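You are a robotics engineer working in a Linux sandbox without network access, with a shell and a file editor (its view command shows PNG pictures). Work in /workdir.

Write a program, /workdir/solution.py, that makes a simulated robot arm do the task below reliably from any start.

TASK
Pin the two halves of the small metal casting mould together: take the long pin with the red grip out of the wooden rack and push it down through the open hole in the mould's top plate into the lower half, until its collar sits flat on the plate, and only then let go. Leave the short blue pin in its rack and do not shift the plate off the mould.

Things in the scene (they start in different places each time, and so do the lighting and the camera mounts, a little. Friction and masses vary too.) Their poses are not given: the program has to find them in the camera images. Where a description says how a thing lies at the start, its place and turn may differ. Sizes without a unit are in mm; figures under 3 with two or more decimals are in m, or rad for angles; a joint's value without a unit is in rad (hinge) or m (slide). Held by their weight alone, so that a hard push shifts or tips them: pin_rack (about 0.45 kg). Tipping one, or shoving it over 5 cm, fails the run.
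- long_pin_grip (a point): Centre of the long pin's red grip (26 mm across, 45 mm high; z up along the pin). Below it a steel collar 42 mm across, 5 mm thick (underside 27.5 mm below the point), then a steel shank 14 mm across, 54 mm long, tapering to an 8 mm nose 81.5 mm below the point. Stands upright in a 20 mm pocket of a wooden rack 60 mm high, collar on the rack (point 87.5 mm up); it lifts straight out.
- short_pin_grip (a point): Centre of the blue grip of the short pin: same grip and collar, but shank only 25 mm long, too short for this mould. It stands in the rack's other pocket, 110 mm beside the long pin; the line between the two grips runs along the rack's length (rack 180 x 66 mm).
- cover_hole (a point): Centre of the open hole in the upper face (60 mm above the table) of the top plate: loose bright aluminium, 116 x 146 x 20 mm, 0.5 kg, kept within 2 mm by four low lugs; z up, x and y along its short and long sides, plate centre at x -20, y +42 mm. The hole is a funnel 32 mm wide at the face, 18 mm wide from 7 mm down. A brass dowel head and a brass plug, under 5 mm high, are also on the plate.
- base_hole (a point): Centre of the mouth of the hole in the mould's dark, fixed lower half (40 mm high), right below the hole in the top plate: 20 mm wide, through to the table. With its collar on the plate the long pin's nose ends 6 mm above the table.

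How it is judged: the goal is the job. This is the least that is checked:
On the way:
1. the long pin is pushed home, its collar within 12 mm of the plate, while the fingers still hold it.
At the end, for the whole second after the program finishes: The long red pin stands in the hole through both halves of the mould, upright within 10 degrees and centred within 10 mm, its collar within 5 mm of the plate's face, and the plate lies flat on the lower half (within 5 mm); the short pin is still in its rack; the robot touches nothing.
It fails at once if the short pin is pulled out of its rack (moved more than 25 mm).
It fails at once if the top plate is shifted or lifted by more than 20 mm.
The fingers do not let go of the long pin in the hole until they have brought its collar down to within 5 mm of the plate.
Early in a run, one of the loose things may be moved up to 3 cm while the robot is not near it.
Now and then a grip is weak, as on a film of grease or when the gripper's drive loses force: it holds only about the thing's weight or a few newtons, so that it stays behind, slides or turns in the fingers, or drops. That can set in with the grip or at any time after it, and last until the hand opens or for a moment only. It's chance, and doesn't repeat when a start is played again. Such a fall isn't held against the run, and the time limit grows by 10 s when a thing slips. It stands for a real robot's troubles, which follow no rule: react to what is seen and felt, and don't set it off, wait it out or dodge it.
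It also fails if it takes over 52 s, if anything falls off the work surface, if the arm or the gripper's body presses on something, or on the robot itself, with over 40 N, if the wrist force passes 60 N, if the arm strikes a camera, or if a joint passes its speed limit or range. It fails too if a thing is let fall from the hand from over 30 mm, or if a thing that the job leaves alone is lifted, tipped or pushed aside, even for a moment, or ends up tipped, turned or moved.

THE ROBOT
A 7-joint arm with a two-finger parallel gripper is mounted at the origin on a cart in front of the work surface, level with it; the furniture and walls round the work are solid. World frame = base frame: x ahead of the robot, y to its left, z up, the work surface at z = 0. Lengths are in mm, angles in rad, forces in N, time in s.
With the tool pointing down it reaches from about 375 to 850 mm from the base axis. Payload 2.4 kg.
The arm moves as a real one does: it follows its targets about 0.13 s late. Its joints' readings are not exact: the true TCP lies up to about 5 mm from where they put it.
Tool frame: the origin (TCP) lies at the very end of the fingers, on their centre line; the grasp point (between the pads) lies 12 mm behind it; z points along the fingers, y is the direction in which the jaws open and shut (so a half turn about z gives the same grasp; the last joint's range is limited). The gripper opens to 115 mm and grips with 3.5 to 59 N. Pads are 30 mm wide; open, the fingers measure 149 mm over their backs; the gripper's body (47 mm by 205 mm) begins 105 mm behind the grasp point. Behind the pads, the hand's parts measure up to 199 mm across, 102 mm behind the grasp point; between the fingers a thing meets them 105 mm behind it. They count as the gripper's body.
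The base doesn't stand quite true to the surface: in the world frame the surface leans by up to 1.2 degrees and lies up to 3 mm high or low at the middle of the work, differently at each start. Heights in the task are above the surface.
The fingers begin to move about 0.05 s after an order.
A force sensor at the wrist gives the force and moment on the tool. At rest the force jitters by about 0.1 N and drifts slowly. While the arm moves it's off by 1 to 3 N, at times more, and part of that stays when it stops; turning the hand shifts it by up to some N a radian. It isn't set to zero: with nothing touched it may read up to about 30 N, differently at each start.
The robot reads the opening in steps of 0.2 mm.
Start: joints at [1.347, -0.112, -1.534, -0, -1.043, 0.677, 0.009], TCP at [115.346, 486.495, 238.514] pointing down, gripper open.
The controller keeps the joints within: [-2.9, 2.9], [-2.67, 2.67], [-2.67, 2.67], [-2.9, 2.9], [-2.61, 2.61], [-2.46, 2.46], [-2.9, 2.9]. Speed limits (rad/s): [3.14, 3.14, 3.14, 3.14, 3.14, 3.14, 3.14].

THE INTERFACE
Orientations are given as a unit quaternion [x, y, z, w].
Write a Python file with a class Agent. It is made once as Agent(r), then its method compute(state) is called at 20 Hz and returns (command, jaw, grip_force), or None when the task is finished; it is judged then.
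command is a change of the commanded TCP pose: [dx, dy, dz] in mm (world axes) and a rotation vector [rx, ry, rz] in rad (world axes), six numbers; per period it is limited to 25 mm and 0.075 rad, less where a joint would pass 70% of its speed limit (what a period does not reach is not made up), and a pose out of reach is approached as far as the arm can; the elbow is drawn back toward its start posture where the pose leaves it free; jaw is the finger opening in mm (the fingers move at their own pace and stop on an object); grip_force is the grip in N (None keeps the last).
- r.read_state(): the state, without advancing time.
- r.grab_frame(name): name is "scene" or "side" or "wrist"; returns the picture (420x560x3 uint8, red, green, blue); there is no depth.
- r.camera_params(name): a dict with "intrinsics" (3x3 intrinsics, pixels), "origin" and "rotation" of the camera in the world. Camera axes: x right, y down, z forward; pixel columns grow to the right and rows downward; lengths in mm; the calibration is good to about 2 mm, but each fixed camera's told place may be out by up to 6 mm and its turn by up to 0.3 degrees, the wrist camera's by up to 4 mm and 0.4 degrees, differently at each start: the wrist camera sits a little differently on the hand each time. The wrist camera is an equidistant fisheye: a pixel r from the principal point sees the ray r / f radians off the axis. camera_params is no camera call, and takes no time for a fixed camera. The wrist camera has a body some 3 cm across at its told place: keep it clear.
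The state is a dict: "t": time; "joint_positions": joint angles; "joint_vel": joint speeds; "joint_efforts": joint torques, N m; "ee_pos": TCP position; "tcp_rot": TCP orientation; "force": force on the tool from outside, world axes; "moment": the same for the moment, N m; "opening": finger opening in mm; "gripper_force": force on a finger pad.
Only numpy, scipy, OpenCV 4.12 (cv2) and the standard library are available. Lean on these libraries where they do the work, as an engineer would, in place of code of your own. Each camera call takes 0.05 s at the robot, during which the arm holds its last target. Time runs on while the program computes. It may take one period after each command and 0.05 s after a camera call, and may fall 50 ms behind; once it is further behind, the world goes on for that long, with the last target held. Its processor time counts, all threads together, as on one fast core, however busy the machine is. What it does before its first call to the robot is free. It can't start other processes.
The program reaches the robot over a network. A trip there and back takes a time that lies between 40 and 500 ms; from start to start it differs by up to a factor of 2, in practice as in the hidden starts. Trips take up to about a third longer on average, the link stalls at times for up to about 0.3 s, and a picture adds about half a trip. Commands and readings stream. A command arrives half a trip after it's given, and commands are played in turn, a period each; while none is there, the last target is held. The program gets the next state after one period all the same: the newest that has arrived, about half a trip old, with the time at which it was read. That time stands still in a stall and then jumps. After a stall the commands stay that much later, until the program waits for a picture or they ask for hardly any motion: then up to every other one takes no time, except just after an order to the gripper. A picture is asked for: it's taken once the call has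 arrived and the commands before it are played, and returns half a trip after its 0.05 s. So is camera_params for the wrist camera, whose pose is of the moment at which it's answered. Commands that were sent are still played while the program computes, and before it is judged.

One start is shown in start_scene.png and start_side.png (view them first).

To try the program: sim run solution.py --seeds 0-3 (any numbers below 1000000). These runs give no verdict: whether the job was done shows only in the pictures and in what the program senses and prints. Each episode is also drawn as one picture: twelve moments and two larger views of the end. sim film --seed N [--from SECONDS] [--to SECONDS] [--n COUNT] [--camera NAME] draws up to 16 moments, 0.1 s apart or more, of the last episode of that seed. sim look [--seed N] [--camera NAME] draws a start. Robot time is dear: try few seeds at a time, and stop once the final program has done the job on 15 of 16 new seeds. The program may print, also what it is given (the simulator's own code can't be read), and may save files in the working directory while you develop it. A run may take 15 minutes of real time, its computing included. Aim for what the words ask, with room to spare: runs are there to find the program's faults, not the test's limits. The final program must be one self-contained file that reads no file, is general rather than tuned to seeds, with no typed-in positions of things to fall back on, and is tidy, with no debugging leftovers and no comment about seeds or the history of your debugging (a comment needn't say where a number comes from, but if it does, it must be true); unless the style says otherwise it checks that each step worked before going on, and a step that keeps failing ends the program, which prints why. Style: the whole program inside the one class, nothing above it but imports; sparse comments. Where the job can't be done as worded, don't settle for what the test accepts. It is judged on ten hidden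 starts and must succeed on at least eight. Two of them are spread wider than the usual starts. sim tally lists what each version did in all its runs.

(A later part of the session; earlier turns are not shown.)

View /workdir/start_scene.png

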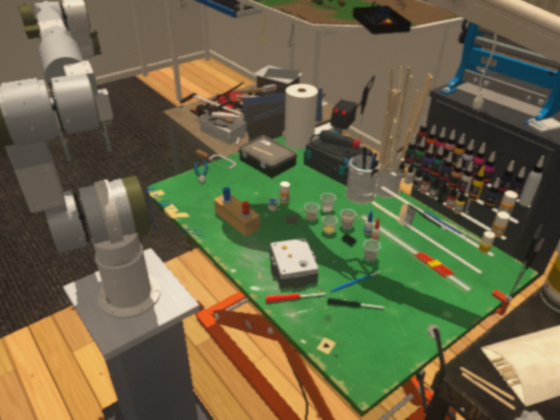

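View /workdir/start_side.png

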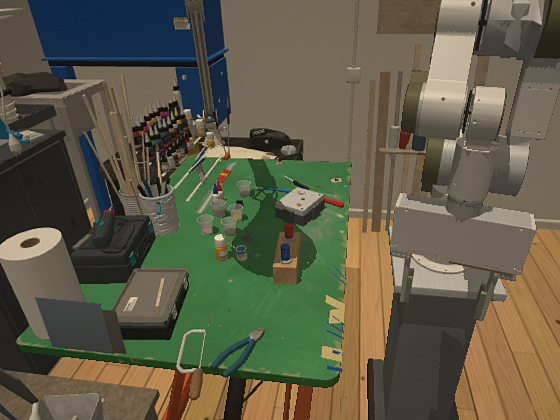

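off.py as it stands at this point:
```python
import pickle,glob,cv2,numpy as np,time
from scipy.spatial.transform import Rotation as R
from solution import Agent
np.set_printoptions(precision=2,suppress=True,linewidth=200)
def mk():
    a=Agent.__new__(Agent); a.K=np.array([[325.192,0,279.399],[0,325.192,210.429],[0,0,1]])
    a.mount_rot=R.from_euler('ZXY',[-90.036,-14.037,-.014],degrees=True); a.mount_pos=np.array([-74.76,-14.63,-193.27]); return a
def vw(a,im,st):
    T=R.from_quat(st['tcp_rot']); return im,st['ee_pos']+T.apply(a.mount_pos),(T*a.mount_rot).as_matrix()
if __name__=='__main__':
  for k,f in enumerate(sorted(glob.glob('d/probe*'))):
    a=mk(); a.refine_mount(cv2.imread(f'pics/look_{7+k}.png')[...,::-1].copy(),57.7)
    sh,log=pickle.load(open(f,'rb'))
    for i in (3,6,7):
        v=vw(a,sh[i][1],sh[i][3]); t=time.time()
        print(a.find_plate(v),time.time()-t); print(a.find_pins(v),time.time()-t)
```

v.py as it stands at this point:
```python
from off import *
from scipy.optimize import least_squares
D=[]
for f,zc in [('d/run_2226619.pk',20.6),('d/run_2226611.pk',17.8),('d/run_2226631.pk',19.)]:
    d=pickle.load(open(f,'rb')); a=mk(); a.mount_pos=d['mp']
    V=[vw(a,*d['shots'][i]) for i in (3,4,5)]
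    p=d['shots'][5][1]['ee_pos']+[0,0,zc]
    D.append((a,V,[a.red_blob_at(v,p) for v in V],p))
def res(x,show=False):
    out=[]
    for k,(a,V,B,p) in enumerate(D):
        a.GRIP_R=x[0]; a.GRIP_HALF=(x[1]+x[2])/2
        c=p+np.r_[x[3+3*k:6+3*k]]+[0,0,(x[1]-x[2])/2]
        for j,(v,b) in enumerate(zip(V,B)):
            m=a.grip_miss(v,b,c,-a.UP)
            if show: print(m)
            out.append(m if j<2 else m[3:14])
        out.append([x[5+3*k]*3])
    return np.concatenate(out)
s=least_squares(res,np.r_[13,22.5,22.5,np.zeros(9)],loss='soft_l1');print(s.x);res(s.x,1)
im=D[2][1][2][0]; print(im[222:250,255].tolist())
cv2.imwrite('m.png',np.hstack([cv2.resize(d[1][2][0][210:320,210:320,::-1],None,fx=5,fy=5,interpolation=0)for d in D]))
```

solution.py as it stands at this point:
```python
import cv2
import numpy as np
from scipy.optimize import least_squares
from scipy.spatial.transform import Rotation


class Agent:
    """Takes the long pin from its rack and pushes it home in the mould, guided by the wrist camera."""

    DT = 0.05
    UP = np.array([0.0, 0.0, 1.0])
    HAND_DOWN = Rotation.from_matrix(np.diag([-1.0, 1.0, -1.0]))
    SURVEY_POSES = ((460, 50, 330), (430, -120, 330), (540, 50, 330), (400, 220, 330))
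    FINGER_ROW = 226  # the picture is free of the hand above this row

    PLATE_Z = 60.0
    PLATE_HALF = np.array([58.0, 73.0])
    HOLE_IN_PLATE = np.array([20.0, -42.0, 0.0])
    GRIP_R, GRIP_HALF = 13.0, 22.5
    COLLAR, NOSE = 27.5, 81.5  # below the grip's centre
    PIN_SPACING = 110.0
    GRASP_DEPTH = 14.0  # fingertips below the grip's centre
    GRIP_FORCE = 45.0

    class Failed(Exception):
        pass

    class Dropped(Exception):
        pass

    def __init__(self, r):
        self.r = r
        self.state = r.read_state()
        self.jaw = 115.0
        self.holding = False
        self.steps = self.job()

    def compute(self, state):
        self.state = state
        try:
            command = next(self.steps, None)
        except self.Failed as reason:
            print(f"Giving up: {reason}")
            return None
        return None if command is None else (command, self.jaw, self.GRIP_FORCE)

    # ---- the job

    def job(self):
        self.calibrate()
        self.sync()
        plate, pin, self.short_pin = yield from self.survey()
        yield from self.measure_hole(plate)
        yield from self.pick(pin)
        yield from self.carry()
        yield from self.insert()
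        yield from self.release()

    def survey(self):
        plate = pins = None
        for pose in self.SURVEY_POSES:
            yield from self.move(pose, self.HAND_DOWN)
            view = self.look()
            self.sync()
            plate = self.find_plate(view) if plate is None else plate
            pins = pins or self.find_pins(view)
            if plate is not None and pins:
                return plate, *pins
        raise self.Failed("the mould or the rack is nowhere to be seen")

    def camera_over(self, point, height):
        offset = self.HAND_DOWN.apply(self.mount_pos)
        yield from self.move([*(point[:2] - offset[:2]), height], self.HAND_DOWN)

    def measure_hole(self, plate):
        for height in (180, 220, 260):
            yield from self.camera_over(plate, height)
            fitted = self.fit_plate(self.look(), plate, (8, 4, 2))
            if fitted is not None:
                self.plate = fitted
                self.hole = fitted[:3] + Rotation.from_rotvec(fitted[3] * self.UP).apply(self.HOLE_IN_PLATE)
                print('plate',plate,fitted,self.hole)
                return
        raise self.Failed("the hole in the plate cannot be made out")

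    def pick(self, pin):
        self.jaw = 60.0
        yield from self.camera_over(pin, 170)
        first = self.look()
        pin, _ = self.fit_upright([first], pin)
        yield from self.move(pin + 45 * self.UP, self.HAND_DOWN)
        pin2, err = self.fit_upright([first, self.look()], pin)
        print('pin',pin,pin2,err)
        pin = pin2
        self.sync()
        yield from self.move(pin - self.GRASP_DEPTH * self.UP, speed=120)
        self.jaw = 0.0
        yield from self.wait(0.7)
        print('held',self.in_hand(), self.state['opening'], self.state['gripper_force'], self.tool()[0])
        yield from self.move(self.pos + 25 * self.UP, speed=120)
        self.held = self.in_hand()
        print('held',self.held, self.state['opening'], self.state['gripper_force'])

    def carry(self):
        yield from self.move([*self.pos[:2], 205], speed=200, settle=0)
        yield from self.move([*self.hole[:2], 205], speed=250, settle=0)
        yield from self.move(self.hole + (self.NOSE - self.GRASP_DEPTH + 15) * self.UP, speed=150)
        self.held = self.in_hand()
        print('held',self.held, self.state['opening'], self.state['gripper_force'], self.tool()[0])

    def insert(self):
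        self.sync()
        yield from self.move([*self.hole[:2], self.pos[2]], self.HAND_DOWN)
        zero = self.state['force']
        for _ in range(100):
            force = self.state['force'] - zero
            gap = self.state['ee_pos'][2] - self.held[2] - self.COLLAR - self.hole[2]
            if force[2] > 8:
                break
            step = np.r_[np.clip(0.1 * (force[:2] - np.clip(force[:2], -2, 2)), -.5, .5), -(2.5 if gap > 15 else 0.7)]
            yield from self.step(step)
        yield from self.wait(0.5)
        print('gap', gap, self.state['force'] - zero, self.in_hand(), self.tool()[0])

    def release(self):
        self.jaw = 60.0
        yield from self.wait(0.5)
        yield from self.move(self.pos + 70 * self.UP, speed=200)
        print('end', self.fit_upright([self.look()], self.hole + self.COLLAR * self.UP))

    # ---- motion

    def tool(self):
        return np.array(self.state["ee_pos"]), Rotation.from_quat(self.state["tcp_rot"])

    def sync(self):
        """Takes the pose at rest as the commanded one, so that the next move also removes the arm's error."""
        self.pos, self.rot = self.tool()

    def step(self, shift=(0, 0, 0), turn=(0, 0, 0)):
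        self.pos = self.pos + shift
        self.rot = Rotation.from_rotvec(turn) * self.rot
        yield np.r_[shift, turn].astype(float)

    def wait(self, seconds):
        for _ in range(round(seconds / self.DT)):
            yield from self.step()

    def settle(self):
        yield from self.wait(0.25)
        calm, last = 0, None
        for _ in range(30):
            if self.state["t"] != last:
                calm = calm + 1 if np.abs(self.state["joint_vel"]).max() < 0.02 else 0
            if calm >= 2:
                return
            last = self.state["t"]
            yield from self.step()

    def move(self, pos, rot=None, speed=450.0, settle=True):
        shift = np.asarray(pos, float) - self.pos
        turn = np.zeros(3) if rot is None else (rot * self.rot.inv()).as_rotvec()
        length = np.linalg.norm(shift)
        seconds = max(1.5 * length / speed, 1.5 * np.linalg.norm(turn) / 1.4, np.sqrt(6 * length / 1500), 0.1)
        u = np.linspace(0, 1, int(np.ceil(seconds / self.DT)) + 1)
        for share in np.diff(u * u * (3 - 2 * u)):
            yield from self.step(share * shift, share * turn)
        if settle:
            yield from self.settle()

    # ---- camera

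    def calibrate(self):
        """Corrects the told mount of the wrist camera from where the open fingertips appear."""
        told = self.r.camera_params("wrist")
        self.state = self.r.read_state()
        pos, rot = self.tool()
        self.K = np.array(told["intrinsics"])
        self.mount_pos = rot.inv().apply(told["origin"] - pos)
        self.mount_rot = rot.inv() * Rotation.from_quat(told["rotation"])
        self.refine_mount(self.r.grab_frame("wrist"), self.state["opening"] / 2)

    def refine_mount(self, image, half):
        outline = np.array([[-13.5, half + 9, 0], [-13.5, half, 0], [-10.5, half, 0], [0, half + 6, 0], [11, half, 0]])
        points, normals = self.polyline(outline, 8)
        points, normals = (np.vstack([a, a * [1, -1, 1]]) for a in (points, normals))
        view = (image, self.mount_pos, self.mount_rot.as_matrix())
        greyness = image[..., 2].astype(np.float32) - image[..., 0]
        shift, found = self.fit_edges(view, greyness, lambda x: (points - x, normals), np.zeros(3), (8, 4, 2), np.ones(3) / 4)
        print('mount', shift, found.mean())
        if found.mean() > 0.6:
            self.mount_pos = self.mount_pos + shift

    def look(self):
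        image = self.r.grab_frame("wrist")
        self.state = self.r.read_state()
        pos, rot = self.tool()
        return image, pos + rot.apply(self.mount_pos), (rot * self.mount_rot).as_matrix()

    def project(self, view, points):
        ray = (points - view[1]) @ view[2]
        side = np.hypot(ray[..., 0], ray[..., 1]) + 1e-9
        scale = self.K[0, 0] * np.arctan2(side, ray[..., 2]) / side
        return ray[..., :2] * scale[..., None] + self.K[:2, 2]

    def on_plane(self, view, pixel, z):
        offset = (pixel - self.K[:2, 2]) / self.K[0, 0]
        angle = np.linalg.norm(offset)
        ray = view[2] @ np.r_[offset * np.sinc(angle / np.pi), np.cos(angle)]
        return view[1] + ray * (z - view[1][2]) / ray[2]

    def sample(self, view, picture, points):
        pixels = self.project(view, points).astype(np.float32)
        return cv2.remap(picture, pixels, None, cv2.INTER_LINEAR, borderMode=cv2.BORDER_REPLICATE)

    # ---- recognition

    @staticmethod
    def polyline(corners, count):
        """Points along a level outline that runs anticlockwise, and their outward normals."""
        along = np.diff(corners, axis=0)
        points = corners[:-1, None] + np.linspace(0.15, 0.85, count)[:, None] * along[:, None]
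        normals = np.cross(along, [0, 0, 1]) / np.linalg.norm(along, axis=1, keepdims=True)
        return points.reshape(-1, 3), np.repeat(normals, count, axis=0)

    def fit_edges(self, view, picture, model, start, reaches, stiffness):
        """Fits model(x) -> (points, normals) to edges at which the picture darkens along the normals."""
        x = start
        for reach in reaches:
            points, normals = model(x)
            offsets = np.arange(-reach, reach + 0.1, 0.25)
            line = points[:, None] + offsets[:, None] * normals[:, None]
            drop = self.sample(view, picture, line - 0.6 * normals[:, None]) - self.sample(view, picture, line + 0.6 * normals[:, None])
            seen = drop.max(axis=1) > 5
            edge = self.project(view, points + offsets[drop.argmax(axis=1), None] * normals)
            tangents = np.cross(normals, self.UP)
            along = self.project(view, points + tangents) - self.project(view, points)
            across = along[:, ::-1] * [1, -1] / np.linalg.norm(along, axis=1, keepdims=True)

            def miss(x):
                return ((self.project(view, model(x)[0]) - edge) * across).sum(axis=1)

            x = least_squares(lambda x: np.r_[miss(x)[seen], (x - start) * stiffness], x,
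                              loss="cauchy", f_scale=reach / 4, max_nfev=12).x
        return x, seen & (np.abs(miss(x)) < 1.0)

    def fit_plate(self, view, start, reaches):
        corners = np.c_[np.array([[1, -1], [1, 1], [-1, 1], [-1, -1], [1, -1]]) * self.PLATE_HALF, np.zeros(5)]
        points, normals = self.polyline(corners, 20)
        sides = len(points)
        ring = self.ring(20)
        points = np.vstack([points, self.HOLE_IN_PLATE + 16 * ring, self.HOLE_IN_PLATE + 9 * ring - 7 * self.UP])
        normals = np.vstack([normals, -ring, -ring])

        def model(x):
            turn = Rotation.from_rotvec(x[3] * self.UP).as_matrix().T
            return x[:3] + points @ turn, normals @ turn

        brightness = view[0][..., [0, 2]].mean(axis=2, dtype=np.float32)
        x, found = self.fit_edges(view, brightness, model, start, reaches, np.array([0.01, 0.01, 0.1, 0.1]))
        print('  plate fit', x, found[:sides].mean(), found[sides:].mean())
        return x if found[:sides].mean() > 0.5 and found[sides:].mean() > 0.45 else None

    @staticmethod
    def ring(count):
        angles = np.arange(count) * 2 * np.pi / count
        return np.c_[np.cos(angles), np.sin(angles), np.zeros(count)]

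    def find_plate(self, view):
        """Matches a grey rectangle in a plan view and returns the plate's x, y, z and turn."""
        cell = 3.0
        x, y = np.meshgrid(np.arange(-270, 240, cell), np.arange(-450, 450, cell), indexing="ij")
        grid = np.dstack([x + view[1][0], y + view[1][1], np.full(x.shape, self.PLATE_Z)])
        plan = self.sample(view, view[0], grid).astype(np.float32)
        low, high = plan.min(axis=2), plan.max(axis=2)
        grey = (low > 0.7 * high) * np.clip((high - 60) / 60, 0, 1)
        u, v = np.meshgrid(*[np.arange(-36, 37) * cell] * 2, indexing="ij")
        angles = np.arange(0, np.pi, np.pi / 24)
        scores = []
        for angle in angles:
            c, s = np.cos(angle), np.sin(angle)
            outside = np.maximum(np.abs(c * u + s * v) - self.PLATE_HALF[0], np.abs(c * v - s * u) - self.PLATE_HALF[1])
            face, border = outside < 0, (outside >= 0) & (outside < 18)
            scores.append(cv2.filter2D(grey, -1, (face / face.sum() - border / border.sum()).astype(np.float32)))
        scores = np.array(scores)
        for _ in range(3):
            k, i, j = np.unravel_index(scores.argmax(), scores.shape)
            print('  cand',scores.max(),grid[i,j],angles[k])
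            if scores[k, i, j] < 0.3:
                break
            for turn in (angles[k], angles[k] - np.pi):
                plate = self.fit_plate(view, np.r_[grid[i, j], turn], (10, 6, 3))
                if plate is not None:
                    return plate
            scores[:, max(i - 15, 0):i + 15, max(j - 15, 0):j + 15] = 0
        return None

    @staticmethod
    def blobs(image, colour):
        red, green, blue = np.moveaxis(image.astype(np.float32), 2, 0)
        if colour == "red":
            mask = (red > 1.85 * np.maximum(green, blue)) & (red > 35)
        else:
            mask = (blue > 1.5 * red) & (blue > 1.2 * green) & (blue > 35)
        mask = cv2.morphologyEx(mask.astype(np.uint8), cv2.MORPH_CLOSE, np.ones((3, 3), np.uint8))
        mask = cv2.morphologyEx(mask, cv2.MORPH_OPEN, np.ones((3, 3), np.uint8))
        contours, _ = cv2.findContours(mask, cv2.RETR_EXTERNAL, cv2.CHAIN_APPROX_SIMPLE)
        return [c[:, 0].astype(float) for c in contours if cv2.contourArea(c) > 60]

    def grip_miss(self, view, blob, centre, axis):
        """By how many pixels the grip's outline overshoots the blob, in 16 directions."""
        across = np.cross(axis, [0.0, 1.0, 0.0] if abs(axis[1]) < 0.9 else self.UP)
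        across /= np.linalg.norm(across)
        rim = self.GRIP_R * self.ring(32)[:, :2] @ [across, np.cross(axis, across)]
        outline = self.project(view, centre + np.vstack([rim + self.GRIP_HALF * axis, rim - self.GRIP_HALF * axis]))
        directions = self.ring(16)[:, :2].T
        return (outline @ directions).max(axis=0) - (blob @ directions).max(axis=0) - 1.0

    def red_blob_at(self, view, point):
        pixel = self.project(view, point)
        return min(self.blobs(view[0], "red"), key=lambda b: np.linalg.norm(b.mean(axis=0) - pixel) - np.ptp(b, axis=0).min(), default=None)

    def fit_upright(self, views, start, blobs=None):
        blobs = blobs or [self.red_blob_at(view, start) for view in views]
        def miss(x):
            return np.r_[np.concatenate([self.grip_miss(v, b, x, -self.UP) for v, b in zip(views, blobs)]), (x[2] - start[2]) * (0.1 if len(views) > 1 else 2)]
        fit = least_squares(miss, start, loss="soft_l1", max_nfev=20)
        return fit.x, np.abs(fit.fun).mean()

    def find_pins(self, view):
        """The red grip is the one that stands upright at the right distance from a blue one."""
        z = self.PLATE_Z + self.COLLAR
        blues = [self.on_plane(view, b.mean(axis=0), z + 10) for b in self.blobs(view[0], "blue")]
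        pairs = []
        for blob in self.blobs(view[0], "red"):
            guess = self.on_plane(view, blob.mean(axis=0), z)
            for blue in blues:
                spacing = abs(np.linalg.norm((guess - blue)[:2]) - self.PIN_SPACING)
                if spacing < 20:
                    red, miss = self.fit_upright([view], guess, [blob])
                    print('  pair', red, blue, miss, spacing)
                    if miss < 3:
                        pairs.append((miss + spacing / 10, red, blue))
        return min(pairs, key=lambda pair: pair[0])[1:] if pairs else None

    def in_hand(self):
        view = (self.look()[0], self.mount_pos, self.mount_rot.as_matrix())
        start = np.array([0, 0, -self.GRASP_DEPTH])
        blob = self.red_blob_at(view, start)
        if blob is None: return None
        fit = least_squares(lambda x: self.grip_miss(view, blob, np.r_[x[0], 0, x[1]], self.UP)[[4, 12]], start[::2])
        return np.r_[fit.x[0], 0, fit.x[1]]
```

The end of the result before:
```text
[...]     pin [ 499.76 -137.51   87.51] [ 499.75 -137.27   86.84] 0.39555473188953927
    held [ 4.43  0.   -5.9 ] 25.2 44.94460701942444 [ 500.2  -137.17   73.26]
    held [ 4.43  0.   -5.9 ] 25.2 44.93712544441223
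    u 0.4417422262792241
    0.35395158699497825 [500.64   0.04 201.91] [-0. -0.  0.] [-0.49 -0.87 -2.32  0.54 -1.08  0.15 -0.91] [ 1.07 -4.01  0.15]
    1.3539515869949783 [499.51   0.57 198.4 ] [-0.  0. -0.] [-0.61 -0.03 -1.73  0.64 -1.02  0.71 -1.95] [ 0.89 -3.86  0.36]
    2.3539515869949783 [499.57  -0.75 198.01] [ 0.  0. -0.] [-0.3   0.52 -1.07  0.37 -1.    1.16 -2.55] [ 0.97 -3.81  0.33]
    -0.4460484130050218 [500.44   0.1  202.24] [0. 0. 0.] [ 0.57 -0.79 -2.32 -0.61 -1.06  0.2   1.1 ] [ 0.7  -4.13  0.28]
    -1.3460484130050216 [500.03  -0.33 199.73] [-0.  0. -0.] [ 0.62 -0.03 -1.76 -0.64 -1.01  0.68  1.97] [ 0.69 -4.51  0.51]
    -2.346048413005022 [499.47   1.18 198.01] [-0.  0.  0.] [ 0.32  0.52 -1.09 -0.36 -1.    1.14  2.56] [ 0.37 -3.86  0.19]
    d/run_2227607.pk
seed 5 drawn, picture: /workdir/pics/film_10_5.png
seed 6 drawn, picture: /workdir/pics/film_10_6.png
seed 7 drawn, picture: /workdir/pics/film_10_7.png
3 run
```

```bash
cd /workdir; cat > v.py <<'E'
from off import *
import sys
rows=[]
for f in sys.argv[1:]:
    d=pickle.load(open(f,'rb')); rows.append(np.hstack([s[0] for s in d['shots'][-3:]]))
cv2.imwrite('m.png',np.vstack(rows)[...,::-1])
E
python3 v.py d/run_2227585.pk d/run_2227596.pk d/run_2227607.pk; sim film --seed 5 --from 16 --to 31 --n 12 --camera side
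```

View /workdir/m.png

```text
picture: /workdir/pics/part_0_5.png
```

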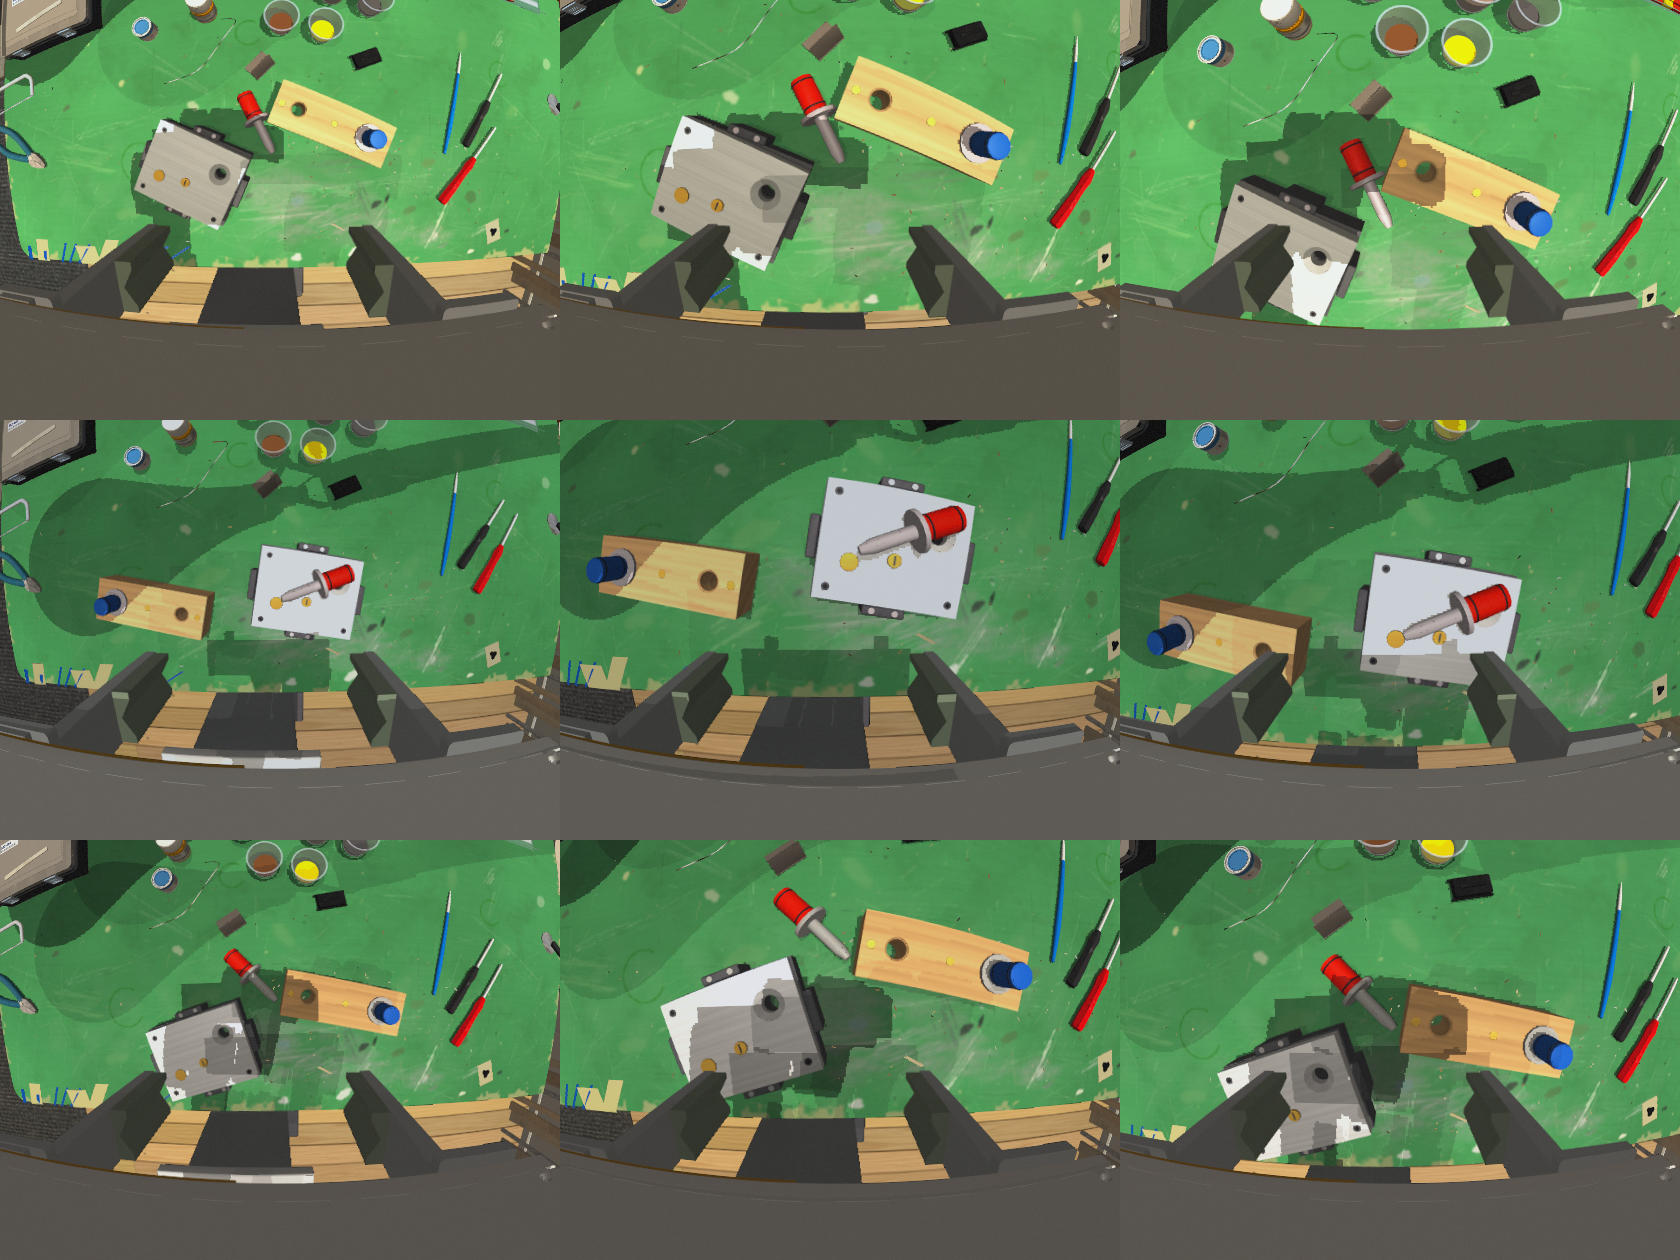

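```bash
cd /workdir; cat > solution.py <<'E'
import cv2
import numpy as np
from scipy.optimize import least_squares
from scipy.spatial.transform import Rotation


class Agent:
    """Takes the long pin from its rack and pushes it home in the mould, guided by the wrist camera.

    A pin is (x, y, z, heading, lean): its grip's centre and the way its nose points, lean 0 being straight down.
    The fingers point the way given by (yaw, tilt) likewise. A view is (image, camera origin, camera axes).
    """

    DT = 0.05
    UP = np.array([0.0, 0.0, 1.0])
    SURVEY_POSES = ((450, 30, 330), (430, -140, 330), (400, 200, 330), (550, 30, 330))
    MIN_REACH = 350.0
    MAX_YAW = 2.7  # from the radial direction, for the last joint's range
    CLEAR_Z = 215.0  # with the grip this high, the nose passes over the short pin
    ATTEMPTS = 5

    FACE_Z = 60.0  # top of both the plate and the rack
    PLATE_HALF = np.array([58.0, 73.0])
    HOLE_IN_PLATE = np.array([20.0, -42.0, 0.0])
    RACK_HALF = np.array([90.0, 33.0])
    PIN_SPACING = 110.0
    GRIP_R, GRIP_HALF = 13.0, 22.5
    COLLAR, NOSE = 27.5, 81.5  # from the grip's centre
    SHANK = NOSE - COLLAR

    GRIP_FORCE = 40.0
    SEAT_FORCE = 8.0

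    class Failed(Exception):
        """Ends the program."""

    class Retry(Exception):
        """The pin is not in the hand and has to be looked for again."""

    def __init__(self, r):
        self.r = r
        self.state = r.read_state()
        self.jaw = 115.0
        self.holding = False
        self.decoys = []
        self.steps = self.job()

    def compute(self, state):
        self.state = state
        try:
            command = next(self.steps, None)
        except self.Failed as reason:
            print(f"Giving up: {reason}")
            return None
        return None if command is None else (command, self.jaw, self.GRIP_FORCE)

    # The job

    def job(self):
        self.calibrate()
        plate, guess = yield from self.survey()
        yield from self.measure_hole(plate)
        for _ in range(self.ATTEMPTS):
            try:
                if guess is None:
                    guess = yield from self.search()
                pin = yield from self.locate(guess)
                yield from self.grasp(pin)
                if not self.in_hole(pin, 10):
                    yield from self.lift(pin)
                    yield from self.carry()
                yield from self.insert()
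                yield from self.release()
                print("The long pin is home.")
                return
            except self.Retry as reason:
                print(f"{self.state['t']:.1f} s: {reason}")
                guess = None
                yield from self.back_off()
        raise self.Failed(f"the pin is not home after {self.ATTEMPTS} attempts")

    def survey(self):
        plate = pins = None
        for pose in self.SURVEY_POSES:
            yield from self.move(pose, 0.0, 0.0)
            view = self.look()
            plate = self.find_plate(view) if plate is None else plate
            pins = pins or self.find_pins(view)
            if plate is not None and pins:
                self.pocket, self.short_pin = pins
                return plate, self.pocket
        raise self.Failed("the mould or the rack is nowhere to be seen")

    def measure_hole(self, guess):
        for height in (180, 220, 260):
            yield from self.camera_over(guess, height)
            view = self.look()
            plate = self.fit_plate(view, guess, (8, 4, 2))
            plate = self.find_plate(view) if plate is None else plate
            if plate is not None:
                self.plate = plate
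                self.hole = plate[:3] + self.about_z(plate[3]).apply(self.HOLE_IN_PLATE)
                return
        raise self.Failed("the hole in the plate cannot be made out")

    def search(self):
        """Looks for a red patch of the grip's size, nearest to where the hand lost it."""
        lost = self.pos
        for pose in (self.viewpoint(lost, 230), *self.SURVEY_POSES):
            yield from self.move(pose, 0.0, 0.0)
            view = self.look()
            spots = []
            for blob in self.blobs(view[0], "red"):
                outline = self.on_plane(view, blob, self.FACE_Z)
                width, length = sorted(cv2.minAreaRect(outline[:, :2].astype(np.float32))[1])
                spot = outline.mean(axis=0)
                if 17 < width < 42 and length < 70 and all(self.apart(spot, d) > 25 for d in self.decoys):
                    spots.append(spot)
            if spots:
                return min(spots, key=lambda spot: self.apart(spot, lost))
        raise self.Failed("the long pin is nowhere to be seen")

    def locate(self, guess):
        """Finds the pin's pose from two close views, or three if it has fallen over."""
        z = self.FACE_Z + self.COLLAR
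        yield from self.camera_over(guess, 170)
        views = [self.look()]
        blobs = [self.red_blob(views[0], guess)]
        centre = self.on_plane(views[0], blobs[0], z).mean(axis=0)
        yield from self.move(centre + 48 * self.UP)
        views.append(self.look())
        blobs.append(self.red_blob(views[1], centre))
        pin, miss = self.fit_upright(views, blobs, centre)
        if miss < 1.2 and pin[2] > z - 15:
            if self.apart(pin, self.pocket) < 45:
                self.short_pin = self.short_pin + pin[:3] - self.pocket
                self.pocket = pin[:3]
            return pin
        yield from self.camera_over(pin[:3] - [0, np.copysign(80, pin[1]), 0], 170)
        views.append(self.look())
        blobs.append(self.red_blob(views[2], pin[:3]))
        pin = self.fit_fallen(views, blobs, pin[:3])
        if pin is None:
            if self.apart(centre, self.pocket) > 45:
                self.decoys.append(centre)
            raise self.Retry("the red thing in view does not look like the pin")
        return pin

    def grasp(self, pin):
        tip, yaw, tilt = self.plan_grasp(pin)
        fingers = self.pointing(yaw, tilt)
        self.jaw = 50.0
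        if pin[4]:
            yield from self.move([*(tip - 60 * fingers)[:2], 160], yaw, tilt)
            yield from self.move(tip - 60 * fingers, exact=True)
        yield from self.feel_towards(tip)
        self.jaw = 0.0
        yield from self.wait(0.5)
        yield from self.wait_until(lambda: self.state["gripper_force"] > 0.7 * self.GRIP_FORCE, 0.8)
        if abs(self.state["opening"] - 2 * self.GRIP_R) > 4 or self.state["gripper_force"] < 0.5 * self.GRIP_FORCE:
            raise self.Retry("the fingers have no firm hold on the grip")
        self.holding = True
        pos, rot = self.tool()
        x, _, z = rot.inv().apply(pin[:3] - pos)
        self.hold = np.array([x, z, pin[4] - tilt])
        self.outline = None
        self.check_hold()

    def lift(self, pin):
        """Raises the pin a little and, if it slips, sets it down to be gripped afresh."""
        rise, before = 22.0, self.grip_centre()[2]
        direction = self.UP if pin[4] == 0 or pin[4] > 1 else -self.pointing(*pin[3:])
        yield from self.move(self.pos + rise * direction, speed=120)
        if self.check_hold() > 4 or self.state["gripper_force"] < 0.5 * self.GRIP_FORCE:
            yield from self.feel_towards(self.pos - np.clip(self.grip_centre()[2] - before, 0, rise) * direction)
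            raise self.Retry("the pin slipped as it was lifted")

    def carry(self):
        """Brings the nose over the hole, low if the pin is upright and the short pin is out of the way."""
        start, clearance = self.grip_centre(), 30.0
        way = np.linspace(start, self.hole, 40)
        upright = abs(self.tilt) + abs(self.hold[2]) < 0.25
        low = upright and min(self.apart(point, self.short_pin) for point in way) > 50
        height = max(self.hole[2] + self.NOSE, self.pocket[2] + self.SHANK) + clearance if low else self.CLEAR_Z
        yield from self.move(self.pos + (height - start[2]) * self.UP, speed=250, settle=False)
        yaw = self.yaw if upright else self.plan_insertion_yaw()
        if not low:
            yield from self.move(self.over_hole(height - self.NOSE - self.hole[2], yaw), yaw, -self.hold[2], settle=False)
        yield from self.move(self.over_hole(clearance, yaw), yaw, -self.hold[2], speed=350)
        self.check_hold()

    def insert(self):
        for _ in range(3):
            if self.collar_gap() > self.SHANK:
                yield from self.move(self.over_hole(7, self.yaw), tilt=-self.hold[2], speed=120, exact=True)
            force = yield from self.push()
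            self.check_hold()
            if force > self.SEAT_FORCE / 2 and self.collar_gap() < 4.5:
                return
            print(f"{self.state['t']:.1f} s: the pin stopped {self.collar_gap():.0f} mm short")
            yield from self.move(self.pos + (self.SHANK + 20 - self.collar_gap()) * self.UP, speed=80)
            if self.check_hold() < 2 and abs(self.tilt) < 0.25:
                yield from self.move([*self.pos[:2], self.CLEAR_Z], settle=False)
                yield from self.measure_hole(self.plate)
                yield from self.carry()
        raise self.Failed("the pin does not go down the hole")

    def push(self):
        """Lowers the pin, yielding sideways, until it bears steadily on something; returns that force."""
        zero = self.state["force"]
        firm = 0
        for _ in range(200):
            force = self.state["force"] - zero
            gap = self.collar_gap()
            firm = firm + 1 if force[2] > self.SEAT_FORCE else 0
            if firm > (3 if gap < 4.5 else 20) or gap < -25:
                break
            speed = 20.0 if gap > self.SHANK - 12 else 40.0 if gap > 12 else 13.0
            lead = self.state["ee_pos"][2] - self.pos[2]  # bounds the force when readings come late
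            blocked = force[2] > self.SEAT_FORCE * (1 if gap < 4.5 else 1.5) or lead > 8
            side = np.clip(0.06 * (force[:2] - np.clip(force[:2], -2.5, 2.5)), -0.5, 0.5)
            yield from self.step([*side, 0 if blocked else -speed * self.DT])
        return force[2]

    def release(self):
        yield from self.move(self.tool()[0] - 0.7 * self.UP)
        self.holding = False
        self.jaw = 55.0
        yield from self.wait_until(lambda: self.state["opening"] > 48, 1.5)
        yield from self.move(self.pos - 70 * self.pointing(self.yaw, self.tilt), speed=200)
        view, seat = self.look(), self.hole + self.COLLAR * self.UP
        pin, miss = self.fit_upright([view], [self.red_blob(view, seat)], seat)
        if miss > 2.5 or not self.in_hole(pin, 7):
            raise self.Retry("the pin does not stand in the hole")

    def back_off(self):
        self.holding = False
        self.jaw = max(self.state["opening"], 50.0)
        yield from self.wait_until(lambda: self.state["opening"] > 44, 1.5)
        yield from self.move(self.pos - 50 * self.pointing(self.yaw, self.tilt), speed=200, settle=False)
        self.jaw = 115.0
        yield from self.move([*self.pos[:2], max(self.pos[2], 170)], settle=False)

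    # Geometry and planning

    @staticmethod
    def apart(a, b):
        return np.hypot(a[0] - b[0], a[1] - b[1])

    @staticmethod
    def about_z(angle):
        return Rotation.from_rotvec([0, 0, angle])

    @staticmethod
    def pointing(yaw, tilt):
        return np.array([np.sin(tilt) * np.cos(yaw), np.sin(tilt) * np.sin(yaw), -np.cos(tilt)])

    @staticmethod
    def attitude(yaw, tilt):
        return Rotation.from_euler("ZY", [yaw, np.pi - tilt])

    @staticmethod
    def ring(count):
        angles = np.arange(count) * 2 * np.pi / count
        return np.c_[np.cos(angles), np.sin(angles), np.zeros(count)]

    @staticmethod
    def held_pin(hold):
        """Centre and axis, in the tool frame, of a pin held at (x, z, angle to the fingers)."""
        return np.array([hold[0], 0, hold[1]]), np.array([-np.sin(hold[2]), 0, np.cos(hold[2])])

    def grip_centre(self):
        pos, rot = self.tool()
        return pos + rot.apply(self.held_pin(self.hold)[0])

    def collar_gap(self):
        return self.grip_centre()[2] - self.COLLAR - self.hole[2]

    def in_hole(self, pin, tolerance):
        return pin[4] == 0 and self.apart(pin, self.hole) < tolerance

    def over_hole(self, nose_height, yaw):
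        """The TCP that holds the pin upright with its nose so high above the hole."""
        offset = self.attitude(yaw, -self.hold[2]).apply(self.held_pin(self.hold)[0])
        return self.hole + (nose_height + self.NOSE) * self.UP - offset

    def viewpoint(self, point, height):
        xy = point[:2] - self.attitude(0, 0).apply(self.mount_pos)[:2]
        return np.r_[xy * max(1, self.MIN_REACH / np.linalg.norm(xy)), height]

    def obstacles(self):
        """Points on and in the mould, the rack and the short pin."""
        cube = np.stack(np.meshgrid(*[np.linspace(-1, 1, 15)] * 2, [0.3, 0.65, 1]), axis=-1).reshape(-1, 3)
        along = self.short_pin - self.pocket
        mould = self.about_z(self.plate[3]).apply(cube * [*self.PLATE_HALF + 4, self.plate[2]])
        rack = self.about_z(np.arctan2(along[1], along[0])).apply(cube * [*self.RACK_HALF, self.FACE_Z])
        short = self.short_pin + 16 * self.ring(8) + self.GRIP_HALF * self.UP
        return np.vstack([mould + [*self.plate[:2], 0], rack + [*(self.pocket + along / 2)[:2], 0], short])

    def room(self, points, tip, yaw, tilt):
        """Distances from the points to the fingers, the gripper's body and the camera."""
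        centres = np.array([[0, 0, -60], [0, 0, -160], self.mount_pos])
        halves = np.array([[15, 42, 60], [24, 103, 46], [18, 18, 18]])
        local = self.attitude(yaw, tilt).inv().apply(points - tip)
        return (np.abs(local[:, None] - centres) - halves).max(axis=2).min(axis=0)

    def plan_grasp(self, pin):
        """A fallen pin is taken with the fingers leaning along it, so that the hand can stand it up again."""
        if pin[4] == 0:
            return pin[:3] - 14 * self.UP, 0.0, 0.0
        if pin[4] > 2.0:
            raise self.Failed("the pin lies nose up, where the hand cannot take it")
        radial = np.arctan2(pin[1], pin[0])
        heading = (pin[3] - radial + np.pi) % (2 * np.pi) - np.pi
        points, options = self.obstacles(), []
        for turn in np.clip(heading + np.array([0, -0.15, 0.15, -0.3, 0.3]), -self.MAX_YAW, self.MAX_YAW):
            for angle in (0.65, 0.75, 0.85, 0.95, 1.05):
                yaw, tilt = radial + turn, max(pin[4] - angle, 0.0)
                depth = 10.0 if pin[4] < 1.5 else 6.0
                tip = pin[:3] + depth * self.pointing(yaw, tilt) - 2 * self.pointing(*pin[3:])
                room = np.minimum(self.room(points, tip, yaw, tilt), [5, 12, 12]).sum()
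                options.append((room - 8 * abs(turn - heading) - 8 * abs(angle - 0.75), tip, yaw, tilt))
        return max(options, key=lambda option: option[0])[1:]

    def plan_insertion_yaw(self):
        """A leaning hand comes in from the side, clear of the rack."""
        points = self.obstacles()

        def merit(yaw):
            room = self.room(points, self.over_hole(-self.SHANK, yaw), yaw, -self.hold[2])
            return np.minimum(room, [5, 25, 25]).sum() - abs(yaw - self.yaw)

        return max(np.arctan2(self.hole[1], self.hole[0]) + np.array([-2.0, -1.6, -1.2, 1.2, 1.6, 2.0]), key=merit)

    # Motion

    def tool(self):
        return np.array(self.state["ee_pos"]), Rotation.from_quat(self.state["tcp_rot"])

    def step(self, shift=(0, 0, 0), turn=(0, 0, 0)):
        if self.holding and self.state["opening"] < 18:
            raise self.Retry("the pin slipped out of the fingers")
        self.pos = self.pos + shift
        self.rot = Rotation.from_rotvec(turn) * self.rot
        yield np.r_[shift, turn].astype(float)

    def wait(self, seconds):
        yield from self.wait_until(lambda: False, seconds)

    def wait_until(self, done, seconds):
        for _ in range(round(seconds / self.DT)):
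            if done():
                return
            yield from self.step()

    def settle(self):
        """Waits for fresh readings of an arm at rest."""
        yield from self.wait(0.25)
        calm, last = 0, None
        for _ in range(30):
            if self.state["t"] != last:
                calm = calm + 1 if np.abs(self.state["joint_vel"]).max() < 0.02 else 0
            if calm >= 2:
                return
            last = self.state["t"]
            yield from self.step()

    def move(self, pos, yaw=None, tilt=None, speed=450.0, settle=True, exact=False):
        start = np.array([self.yaw, self.tilt])
        change = np.array([self.yaw if yaw is None else yaw, self.tilt if tilt is None else tilt]) - start
        error = (self.rot * self.attitude(*start).inv()).as_rotvec()
        shift = np.asarray(pos, float) - self.pos
        length, angle = np.linalg.norm(shift), np.linalg.norm(change) + np.linalg.norm(error)
        seconds = max(1.5 * length / speed, 1.5 * angle / 1.45, np.sqrt(length / 250), np.sqrt(angle), 0.1)
        u = np.linspace(0, 1, int(np.ceil(seconds / self.DT)) + 1)
        done = u * u * (3 - 2 * u)
        for share, total in zip(np.diff(done), done[1:]):
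            self.yaw, self.tilt = start + total * change
            rot = Rotation.from_rotvec((1 - total) * error) * self.attitude(self.yaw, self.tilt)
            yield from self.step(share * shift, (rot * self.rot.inv()).as_rotvec())
        if settle:
            yield from self.settle()
            actual, rot = self.tool()
            if np.linalg.norm(actual - pos) > (1.2 if exact else 3) or (rot * self.rot.inv()).magnitude() > 0.015:
                self.pos, self.rot = actual, rot
                if exact:
                    yield from self.move(pos, speed=speed)

    def feel_towards(self, goal):
        """Approaches in a straight line, and stops short if the hand touches something."""
        zero, way = self.state["force"], goal - self.pos
        direction = way / max(np.linalg.norm(way), 1e-6)
        speed = 0.0
        for _ in range(120):
            left = (goal - self.pos) @ direction
            if left < 0.01:
                break
            if (zero - self.state["force"]) @ direction > 9:
                yield from self.move(self.tool()[0] - 2 * direction)
                return
            speed = min(speed + 15, 80.0, 20 + 3 * left)
            lead = (self.pos - self.state["ee_pos"]) @ direction
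            yield from self.step(direction * min(speed * self.DT, left) * (lead < 4 + 0.2 * speed))
        yield from self.settle()

    def camera_over(self, point, height):
        yield from self.move(self.viewpoint(point, height), 0.0, 0.0)

    # Camera

    def calibrate(self):
        """Corrects the told mount of the wrist camera from where the open fingertips appear."""
        told = self.r.camera_params("wrist")
        self.state = self.r.read_state()
        self.pos, self.rot = self.tool()
        ahead = self.rot.apply([-1, 0, 0])
        self.yaw, self.tilt = np.arctan2(ahead[1], ahead[0]), 0.0
        self.K = np.array(told["intrinsics"])
        self.mount_pos = self.rot.inv().apply(told["origin"] - self.pos)
        self.mount_rot = self.rot.inv() * Rotation.from_quat(told["rotation"])

        view = self.look(tool_frame=True)
        pad_tip = np.array([[-13.5, 9, 0], [-13.5, 0, 0], [-10.5, 0, 0], [0, 6, 0], [11, 0, 0]])
        points, normals = self.polyline(pad_tip + [0, self.state["opening"] / 2, 0], 8)
        points, normals = (np.vstack([a, a * [1, -1, 1]]) for a in (points, normals))
        greyness = view[0][..., 2].astype(np.float32) - view[0][..., 0]
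        shift, found = self.fit_edges([(greyness, *view[1:])], lambda x, _: (points - x, normals),
                                      np.zeros(3), (8, 4, 2), lambda x: x / 4)
        if found.mean() > 0.6:
            self.mount_pos = self.mount_pos + shift

    def look(self, tool_frame=False):
        image = self.r.grab_frame("wrist")
        self.state = self.r.read_state()
        pos, rot = (np.zeros(3), Rotation.identity()) if tool_frame else self.tool()
        return image, pos + rot.apply(self.mount_pos), (rot * self.mount_rot).as_matrix()

    def project(self, view, points):
        ray = (points - view[1]) @ view[2]
        side = np.hypot(ray[..., 0], ray[..., 1]) + 1e-9
        scale = self.K[0, 0] * np.arctan2(side, ray[..., 2]) / side
        return ray[..., :2] * scale[..., None] + self.K[:2, 2]

    def on_plane(self, view, pixels, z):
        offsets = (pixels - self.K[:2, 2]) / self.K[0, 0]
        angles = np.linalg.norm(offsets, axis=1, keepdims=True)
        rays = np.c_[offsets * np.sinc(angles / np.pi), np.cos(angles)] @ view[2].T
        return view[1] + rays * (z - view[1][2]) / rays[:, 2:]

    def sample(self, view, points):
        pixels = self.project(view, points).astype(np.float32)
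        return cv2.remap(view[0], pixels, None, cv2.INTER_LINEAR, borderMode=cv2.BORDER_REPLICATE).astype(np.float32)

    # Recognition

    @staticmethod
    def polyline(corners, count):
        """Points along a level outline that runs anticlockwise, and their outward normals."""
        along = np.diff(corners, axis=0)
        points = corners[:-1, None] + np.linspace(0.15, 0.85, count)[:, None] * along[:, None]
        normals = np.cross(along, [0, 0, 1]) / np.linalg.norm(along, axis=1, keepdims=True)
        return points.reshape(-1, 3), np.repeat(normals, count, axis=0)

    def nearest_edges(self, view, points, normals, reach):
        """Along each normal, where a grey picture darkens most or a coloured one changes most."""
        offsets = np.arange(-reach, reach + 0.1, 0.25)
        normal = normals[:, None]
        line = points[:, None] + offsets[:, None] * normal
        step = self.sample(view, line - 0.6 * normal) - self.sample(view, line + 0.6 * normal)
        step = step if step.ndim == 2 else np.linalg.norm(step, axis=2) / 3
        across = self.project(view, points + normals) - self.project(view, points)
        across /= np.linalg.norm(across, axis=1, keepdims=True)
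        return self.project(view, points + offsets[step.argmax(axis=1), None] * normals), across, step.max(axis=1) > 5

    def fit_edges(self, views, model, x, reaches, other_misses):
        """Fits model(x, view) -> (points, normals) to the pictures; returns x and which points lie on an edge."""
        for reach in reaches:
            found = [self.nearest_edges(view, *model(x, view), reach) for view in views]
            edges, across, seen = map(np.concatenate, zip(*found))

            def miss(x):
                pixels = np.vstack([self.project(view, model(x, view)[0]) for view in views])
                return ((pixels - edges) * across).sum(axis=1)

            x = least_squares(lambda x: np.r_[miss(x)[seen], other_misses(x)], x,
                              loss="cauchy", f_scale=reach / 4, x_scale="jac", max_nfev=10).x
        return x, seen & (np.abs(miss(x)) < 1.0)

    def fit_plate(self, view, start, reaches):
        """Fits (x, y, z, turn) to the plate's outline and the funnel's rim and throat."""
        corners = np.array([[1, -1, 0], [1, 1, 0], [-1, 1, 0], [-1, -1, 0], [1, -1, 0]]) * [*self.PLATE_HALF, 0]
        points, normals = self.polyline(corners, 20)
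        sides, ring = len(points), self.ring(20)
        points = np.vstack([points, self.HOLE_IN_PLATE + 16 * ring, self.HOLE_IN_PLATE + 9 * ring - 7 * self.UP])
        normals = np.vstack([normals, -ring, -ring])

        def model(x, _):
            turn = self.about_z(x[3])
            return x[:3] + turn.apply(points), turn.apply(normals)

        brightness = view[0][..., [0, 2]].mean(axis=2, dtype=np.float32)
        plate, found = self.fit_edges([(brightness, *view[1:])], model, start, reaches,
                                      lambda x: (x - start) * [0.01, 0.01, 0.1, 0.1])
        good = found[:sides].mean() > 0.55 and found[sides:].mean() > 0.45 and abs(plate[2] - self.FACE_Z) < 15
        return plate if good else None

    def find_plate(self, view):
        """Matches a grey rectangle in a plan view; the hole tells which way round it lies."""
        cell = 3.0
        x, y = np.meshgrid(np.arange(-240, 210, cell), np.arange(-420, 420, cell), indexing="ij")
        grid = np.dstack([x + view[1][0], y + view[1][1], np.full(x.shape, self.FACE_Z)])
        plan = self.sample(view, grid)
        low, high = plan.min(axis=2), plan.max(axis=2)
        grey = (low > 0.7 * high) * np.clip((high - 60) / 60, 0, 1)
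        u, v = np.meshgrid(*[np.arange(-36, 37) * cell] * 2, indexing="ij")
        angles = np.arange(0, np.pi, np.pi / 24)
        scores = []
        for c, s in zip(np.cos(angles), np.sin(angles)):
            outside = (np.abs(np.dstack([c * u + s * v, c * v - s * u])) - self.PLATE_HALF).max(axis=2)
            face, border = outside < 0, (outside >= 0) & (outside < 18)
            scores.append(cv2.filter2D(grey, -1, (face / face.sum() - border / border.sum()).astype(np.float32)))
        scores = np.array(scores)
        for _ in range(3):
            k, i, j = np.unravel_index(scores.argmax(), scores.shape)
            for turn in (angles[k], angles[k] - np.pi):
                plate = self.fit_plate(view, np.r_[grid[i, j], turn], (10, 6, 3))
                if plate is not None:
                    return plate
            scores[:, max(i - 15, 0):i + 15, max(j - 15, 0):j + 15] = 0
        return None

    @staticmethod
    def blobs(image, colour):
        red, green, blue = np.moveaxis(image.astype(np.float32), 2, 0)
        if colour == "red":
            mask = (red > 1.85 * np.maximum(green, blue)) & (red > 35)
        else:
            mask = (blue > 1.5 * red) & (blue > 1.2 * green) & (blue > 35)
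        mask = cv2.morphologyEx(mask.astype(np.uint8), cv2.MORPH_CLOSE, np.ones((5, 5), np.uint8))
        mask = cv2.morphologyEx(mask, cv2.MORPH_OPEN, np.ones((3, 3), np.uint8))
        contours, _ = cv2.findContours(mask, cv2.RETR_EXTERNAL, cv2.CHAIN_APPROX_NONE)
        return [c[:, 0].astype(float) for c in contours if cv2.contourArea(c) > 60]

    def red_blob(self, view, point):
        pixel = self.project(view, point)
        blobs = [b for b in self.blobs(view[0], "red") if np.linalg.norm(b.mean(axis=0) - pixel) < 80]
        if not blobs:
            raise self.Retry("the red grip is not where it should be")
        return min(blobs, key=lambda b: np.linalg.norm(b.mean(axis=0) - pixel) - np.ptp(b, axis=0).min())

    def extents(self, pixels):
        """How far the pixels reach in each of 16 directions."""
        return (pixels @ self.ring(16)[:, :2].T).max(axis=0)

    def grip_extents(self, view, centre, axis):
        """The extents of the grip's blob, which comes out about a pixel smaller than the grip."""
        across = np.cross(axis, [0.0, 1.0, 0.0] if abs(axis[1]) < 0.9 else self.UP)
        across /= np.linalg.norm(across)
        rim = centre + self.GRIP_R * self.ring(32)[:, :2] @ [across, np.cross(axis, across)]
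        return self.extents(self.project(view, np.vstack([rim + self.GRIP_HALF * axis, rim - self.GRIP_HALF * axis]))) - 1

    def grip_misses(self, views, blobs, pin):
        axis = self.pointing(*pin[3:])
        return np.concatenate([self.grip_extents(v, pin[:3], axis) - self.extents(b) for v, b in zip(views, blobs)])

    def steel_edges(self, view, centre, axis):
        """Outline points of the shank, the collar and the nose, seen from the side."""
        side = np.cross(axis, centre - view[1])
        side /= np.linalg.norm(side)
        along, radius = np.r_[np.linspace(42, 66, 7), 24, 26], np.r_[np.full(7, 7.0), 21, 21]
        middle, offsets = centre + along[:, None] * axis, radius[:, None] * side
        nose = centre + self.NOSE * axis + np.outer([-1.5, 0, 1.5], side)
        return np.vstack([middle + offsets, middle - offsets, nose]), np.repeat([side, -side, axis], [9, 9, 3], axis=0)

    def fit_upright(self, views, blobs, start):
        trust = 0.05 if len(views) > 1 else 2.0

        def misses(x):
            return np.r_[self.grip_misses(views, blobs, np.r_[x, 0, 0]), (x[2] - start[2]) * trust]

        fit = least_squares(misses, start, loss="soft_l1", max_nfev=20)
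        return np.r_[fit.x, 0, 0], np.abs(fit.fun).mean()

    def fit_fallen(self, views, blobs, centre):
        """The red grip gives the pin's line, and the steel tells at which end the nose is."""
        def misses(pin):
            return self.grip_misses(views, blobs, pin)

        starts = [np.r_[centre, heading, lean] for heading in np.arange(12) * np.pi / 6 for lean in (0.6, 1.3)]
        start = min(starts, key=lambda pin: np.abs(misses(pin)).sum())
        line = least_squares(misses, start, loss="soft_l1", x_scale="jac", max_nfev=15).x
        fits = [self.fit_edges(views, lambda x, view: self.steel_edges(view, x[:3], self.pointing(*x[3:])),
                               pin, (5, 2.5), misses)
                for pin in (line, np.r_[line[:3], line[3] + np.pi, np.pi - line[4]])]
        pin, found = max(fits, key=lambda fit: fit[1].mean())
        axis = self.pointing(*pin[3:])
        pin[3:] = np.arctan2(axis[1], axis[0]), np.arccos(-axis[2])
        return pin if np.abs(misses(pin)).mean() < 2 and found.mean() > 0.3 else None

    def find_pins(self, view):
        """The long pin is the red grip that stands upright at the right distance from a blue one."""
        z = self.FACE_Z + self.COLLAR
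        blues = [self.on_plane(view, blob, z + 5).mean(axis=0) - 5 * self.UP for blob in self.blobs(view[0], "blue")]
        pairs = []
        for blob in self.blobs(view[0], "red"):
            guess = self.on_plane(view, blob, z).mean(axis=0)
            for blue in blues:
                spacing = abs(self.apart(guess, blue) - self.PIN_SPACING)
                if spacing < 20:
                    pin, miss = self.fit_upright([view], [blob], guess)
                    if miss < 2.5:
                        pairs.append((miss + spacing / 10, pin[:3], blue))
        return min(pairs, key=lambda pair: pair[0])[1:] if pairs else None

    def check_hold(self):
        """Updates how the pin sits in the fingers; returns how far its nose has moved since the last check."""
        view = self.look(tool_frame=True)
        before = self.hold
        yield_free = [3, 4, 5, 11, 12, 13]  # directions in which the pads hide nothing
        centre, axis = self.held_pin(before)
        outline = self.extents(self.red_blob(view, centre))[yield_free]
        if self.outline is None:
            self.outline = outline
            self.bias = self.grip_extents(view, centre, axis)[yield_free] - outline
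        if np.abs(outline - self.outline).max() < 1.5:
            return 0.0

        def misses(hold):
            seen = self.grip_extents(view, *self.held_pin(hold))[yield_free] - self.bias - outline
            return np.r_[seen, (hold - before) * [1.0, 0.05, 3.0]]

        self.hold, self.outline = least_squares(misses, before, x_scale="jac").x, outline
        new_centre, new_axis = self.held_pin(self.hold)
        return np.linalg.norm(new_centre - centre + self.NOSE * (new_axis - axis))
E
sed -i 's/yield_free/unhidden/g' solution.py
cat > v.py <<'E'
from off import *
for f in ['d/run_2227585.pk','d/run_2227596.pk','d/run_2227607.pk']:
    d=pickle.load(open(f,'rb')); a=mk(); a.mount_pos=d['mp']
    V=[vw(a,*s) for s in d['shots'][-3:]][::-1]
    B=[]
    for b in a.blobs(V[1][0],'red'):
        o=a.on_plane(V[1],b,60); w,l=sorted(cv2.minAreaRect(o[:,:2].astype('f4'))[1]); print('  ',o.mean(0),w,l)
        if 17<w<42 and l<70: g=o.mean(0)
    B=[a.red_blob(v,g) for v in V]; t=time.time()
    p,m=a.fit_upright(V[:2],B[:2],g); print(p,m)
    of=a.fit_edges
    def fe(*k): 
        r=of(*k); print('   ',r[0],r[1].mean()); return r
    a.fit_edges=fe
    p=a.fit_fallen(V,B,p[:3]); print(p,np.abs(a.grip_misses(V,B,p)).mean(),time.time()-t)
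print(a.attitude(0,0).as_matrix(), a.attitude(.3,.4).apply([0,0,1]),a.pointing(.3,.4))
E
python3 v.py
```

```text
   [ 467.54 -340.51   60.  ] 20.24711036682129 90.35346984863281
   [567.44 -28.44  60.  ] 21.91905975341797 37.30682373046875
[570.35 -30.35  57.89   0.     0.  ] 4.521255542154554
    [572.49 -24.78  18.48   0.5    0.86] 0.047619047619047616
    [573.18 -22.91   0.41   3.64   2.06] 0.6349206349206349
[573.18 -22.91   0.41  -2.65   2.06] 1.335303032166136 0.16296935081481934
   [ 510.5  -403.03   60.  ] 21.94057846069336 82.55528259277344
   [ 502.93 -171.29   60.  ] 27.183399200439453 41.48450469970703
[ 501.07 -160.58   87.12    0.      0.  ] 2.864683879511144
    [ 501.03 -164.45   80.69    4.97    0.77] 0.23809523809523808
    [ 500.31 -167.67   64.63    8.12    2.14] 0.3968253968253968
[ 500.31 -167.67   64.63    1.84    2.14] 1.5295222264516835 0.17083120346069336
   [ 462.08 -384.8    60.  ] 20.98851203918457 91.397216796875
   [542.36 -35.02  60.  ] 22.24944305419922 36.00202178955078
[546.28 -35.    40.84   0.     0.  ] 3.7588796760191854
    [548.27 -35.    36.9    3.77   0.52] 0.2222222222222222
    [549.51 -30.5    7.69   6.94   2.52] 0.09523809523809523
Traceback (most recent call last):
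  File "/workdir/v.py", line 15, in <module>
    p=a.fit_fallen(V,B,p[:3]); print(p,np.abs(a.grip_misses(V,B,p)).mean(),time.time()-t)
                                              ~~~~~~~~~~~~~^^^^^^^
  File "/workdir/solution.py", line 563, in grip_misses
    axis = self.pointing(*pin[3:])
                          ~~~^^^^
TypeError: 'NoneType' object is not subscriptable
```

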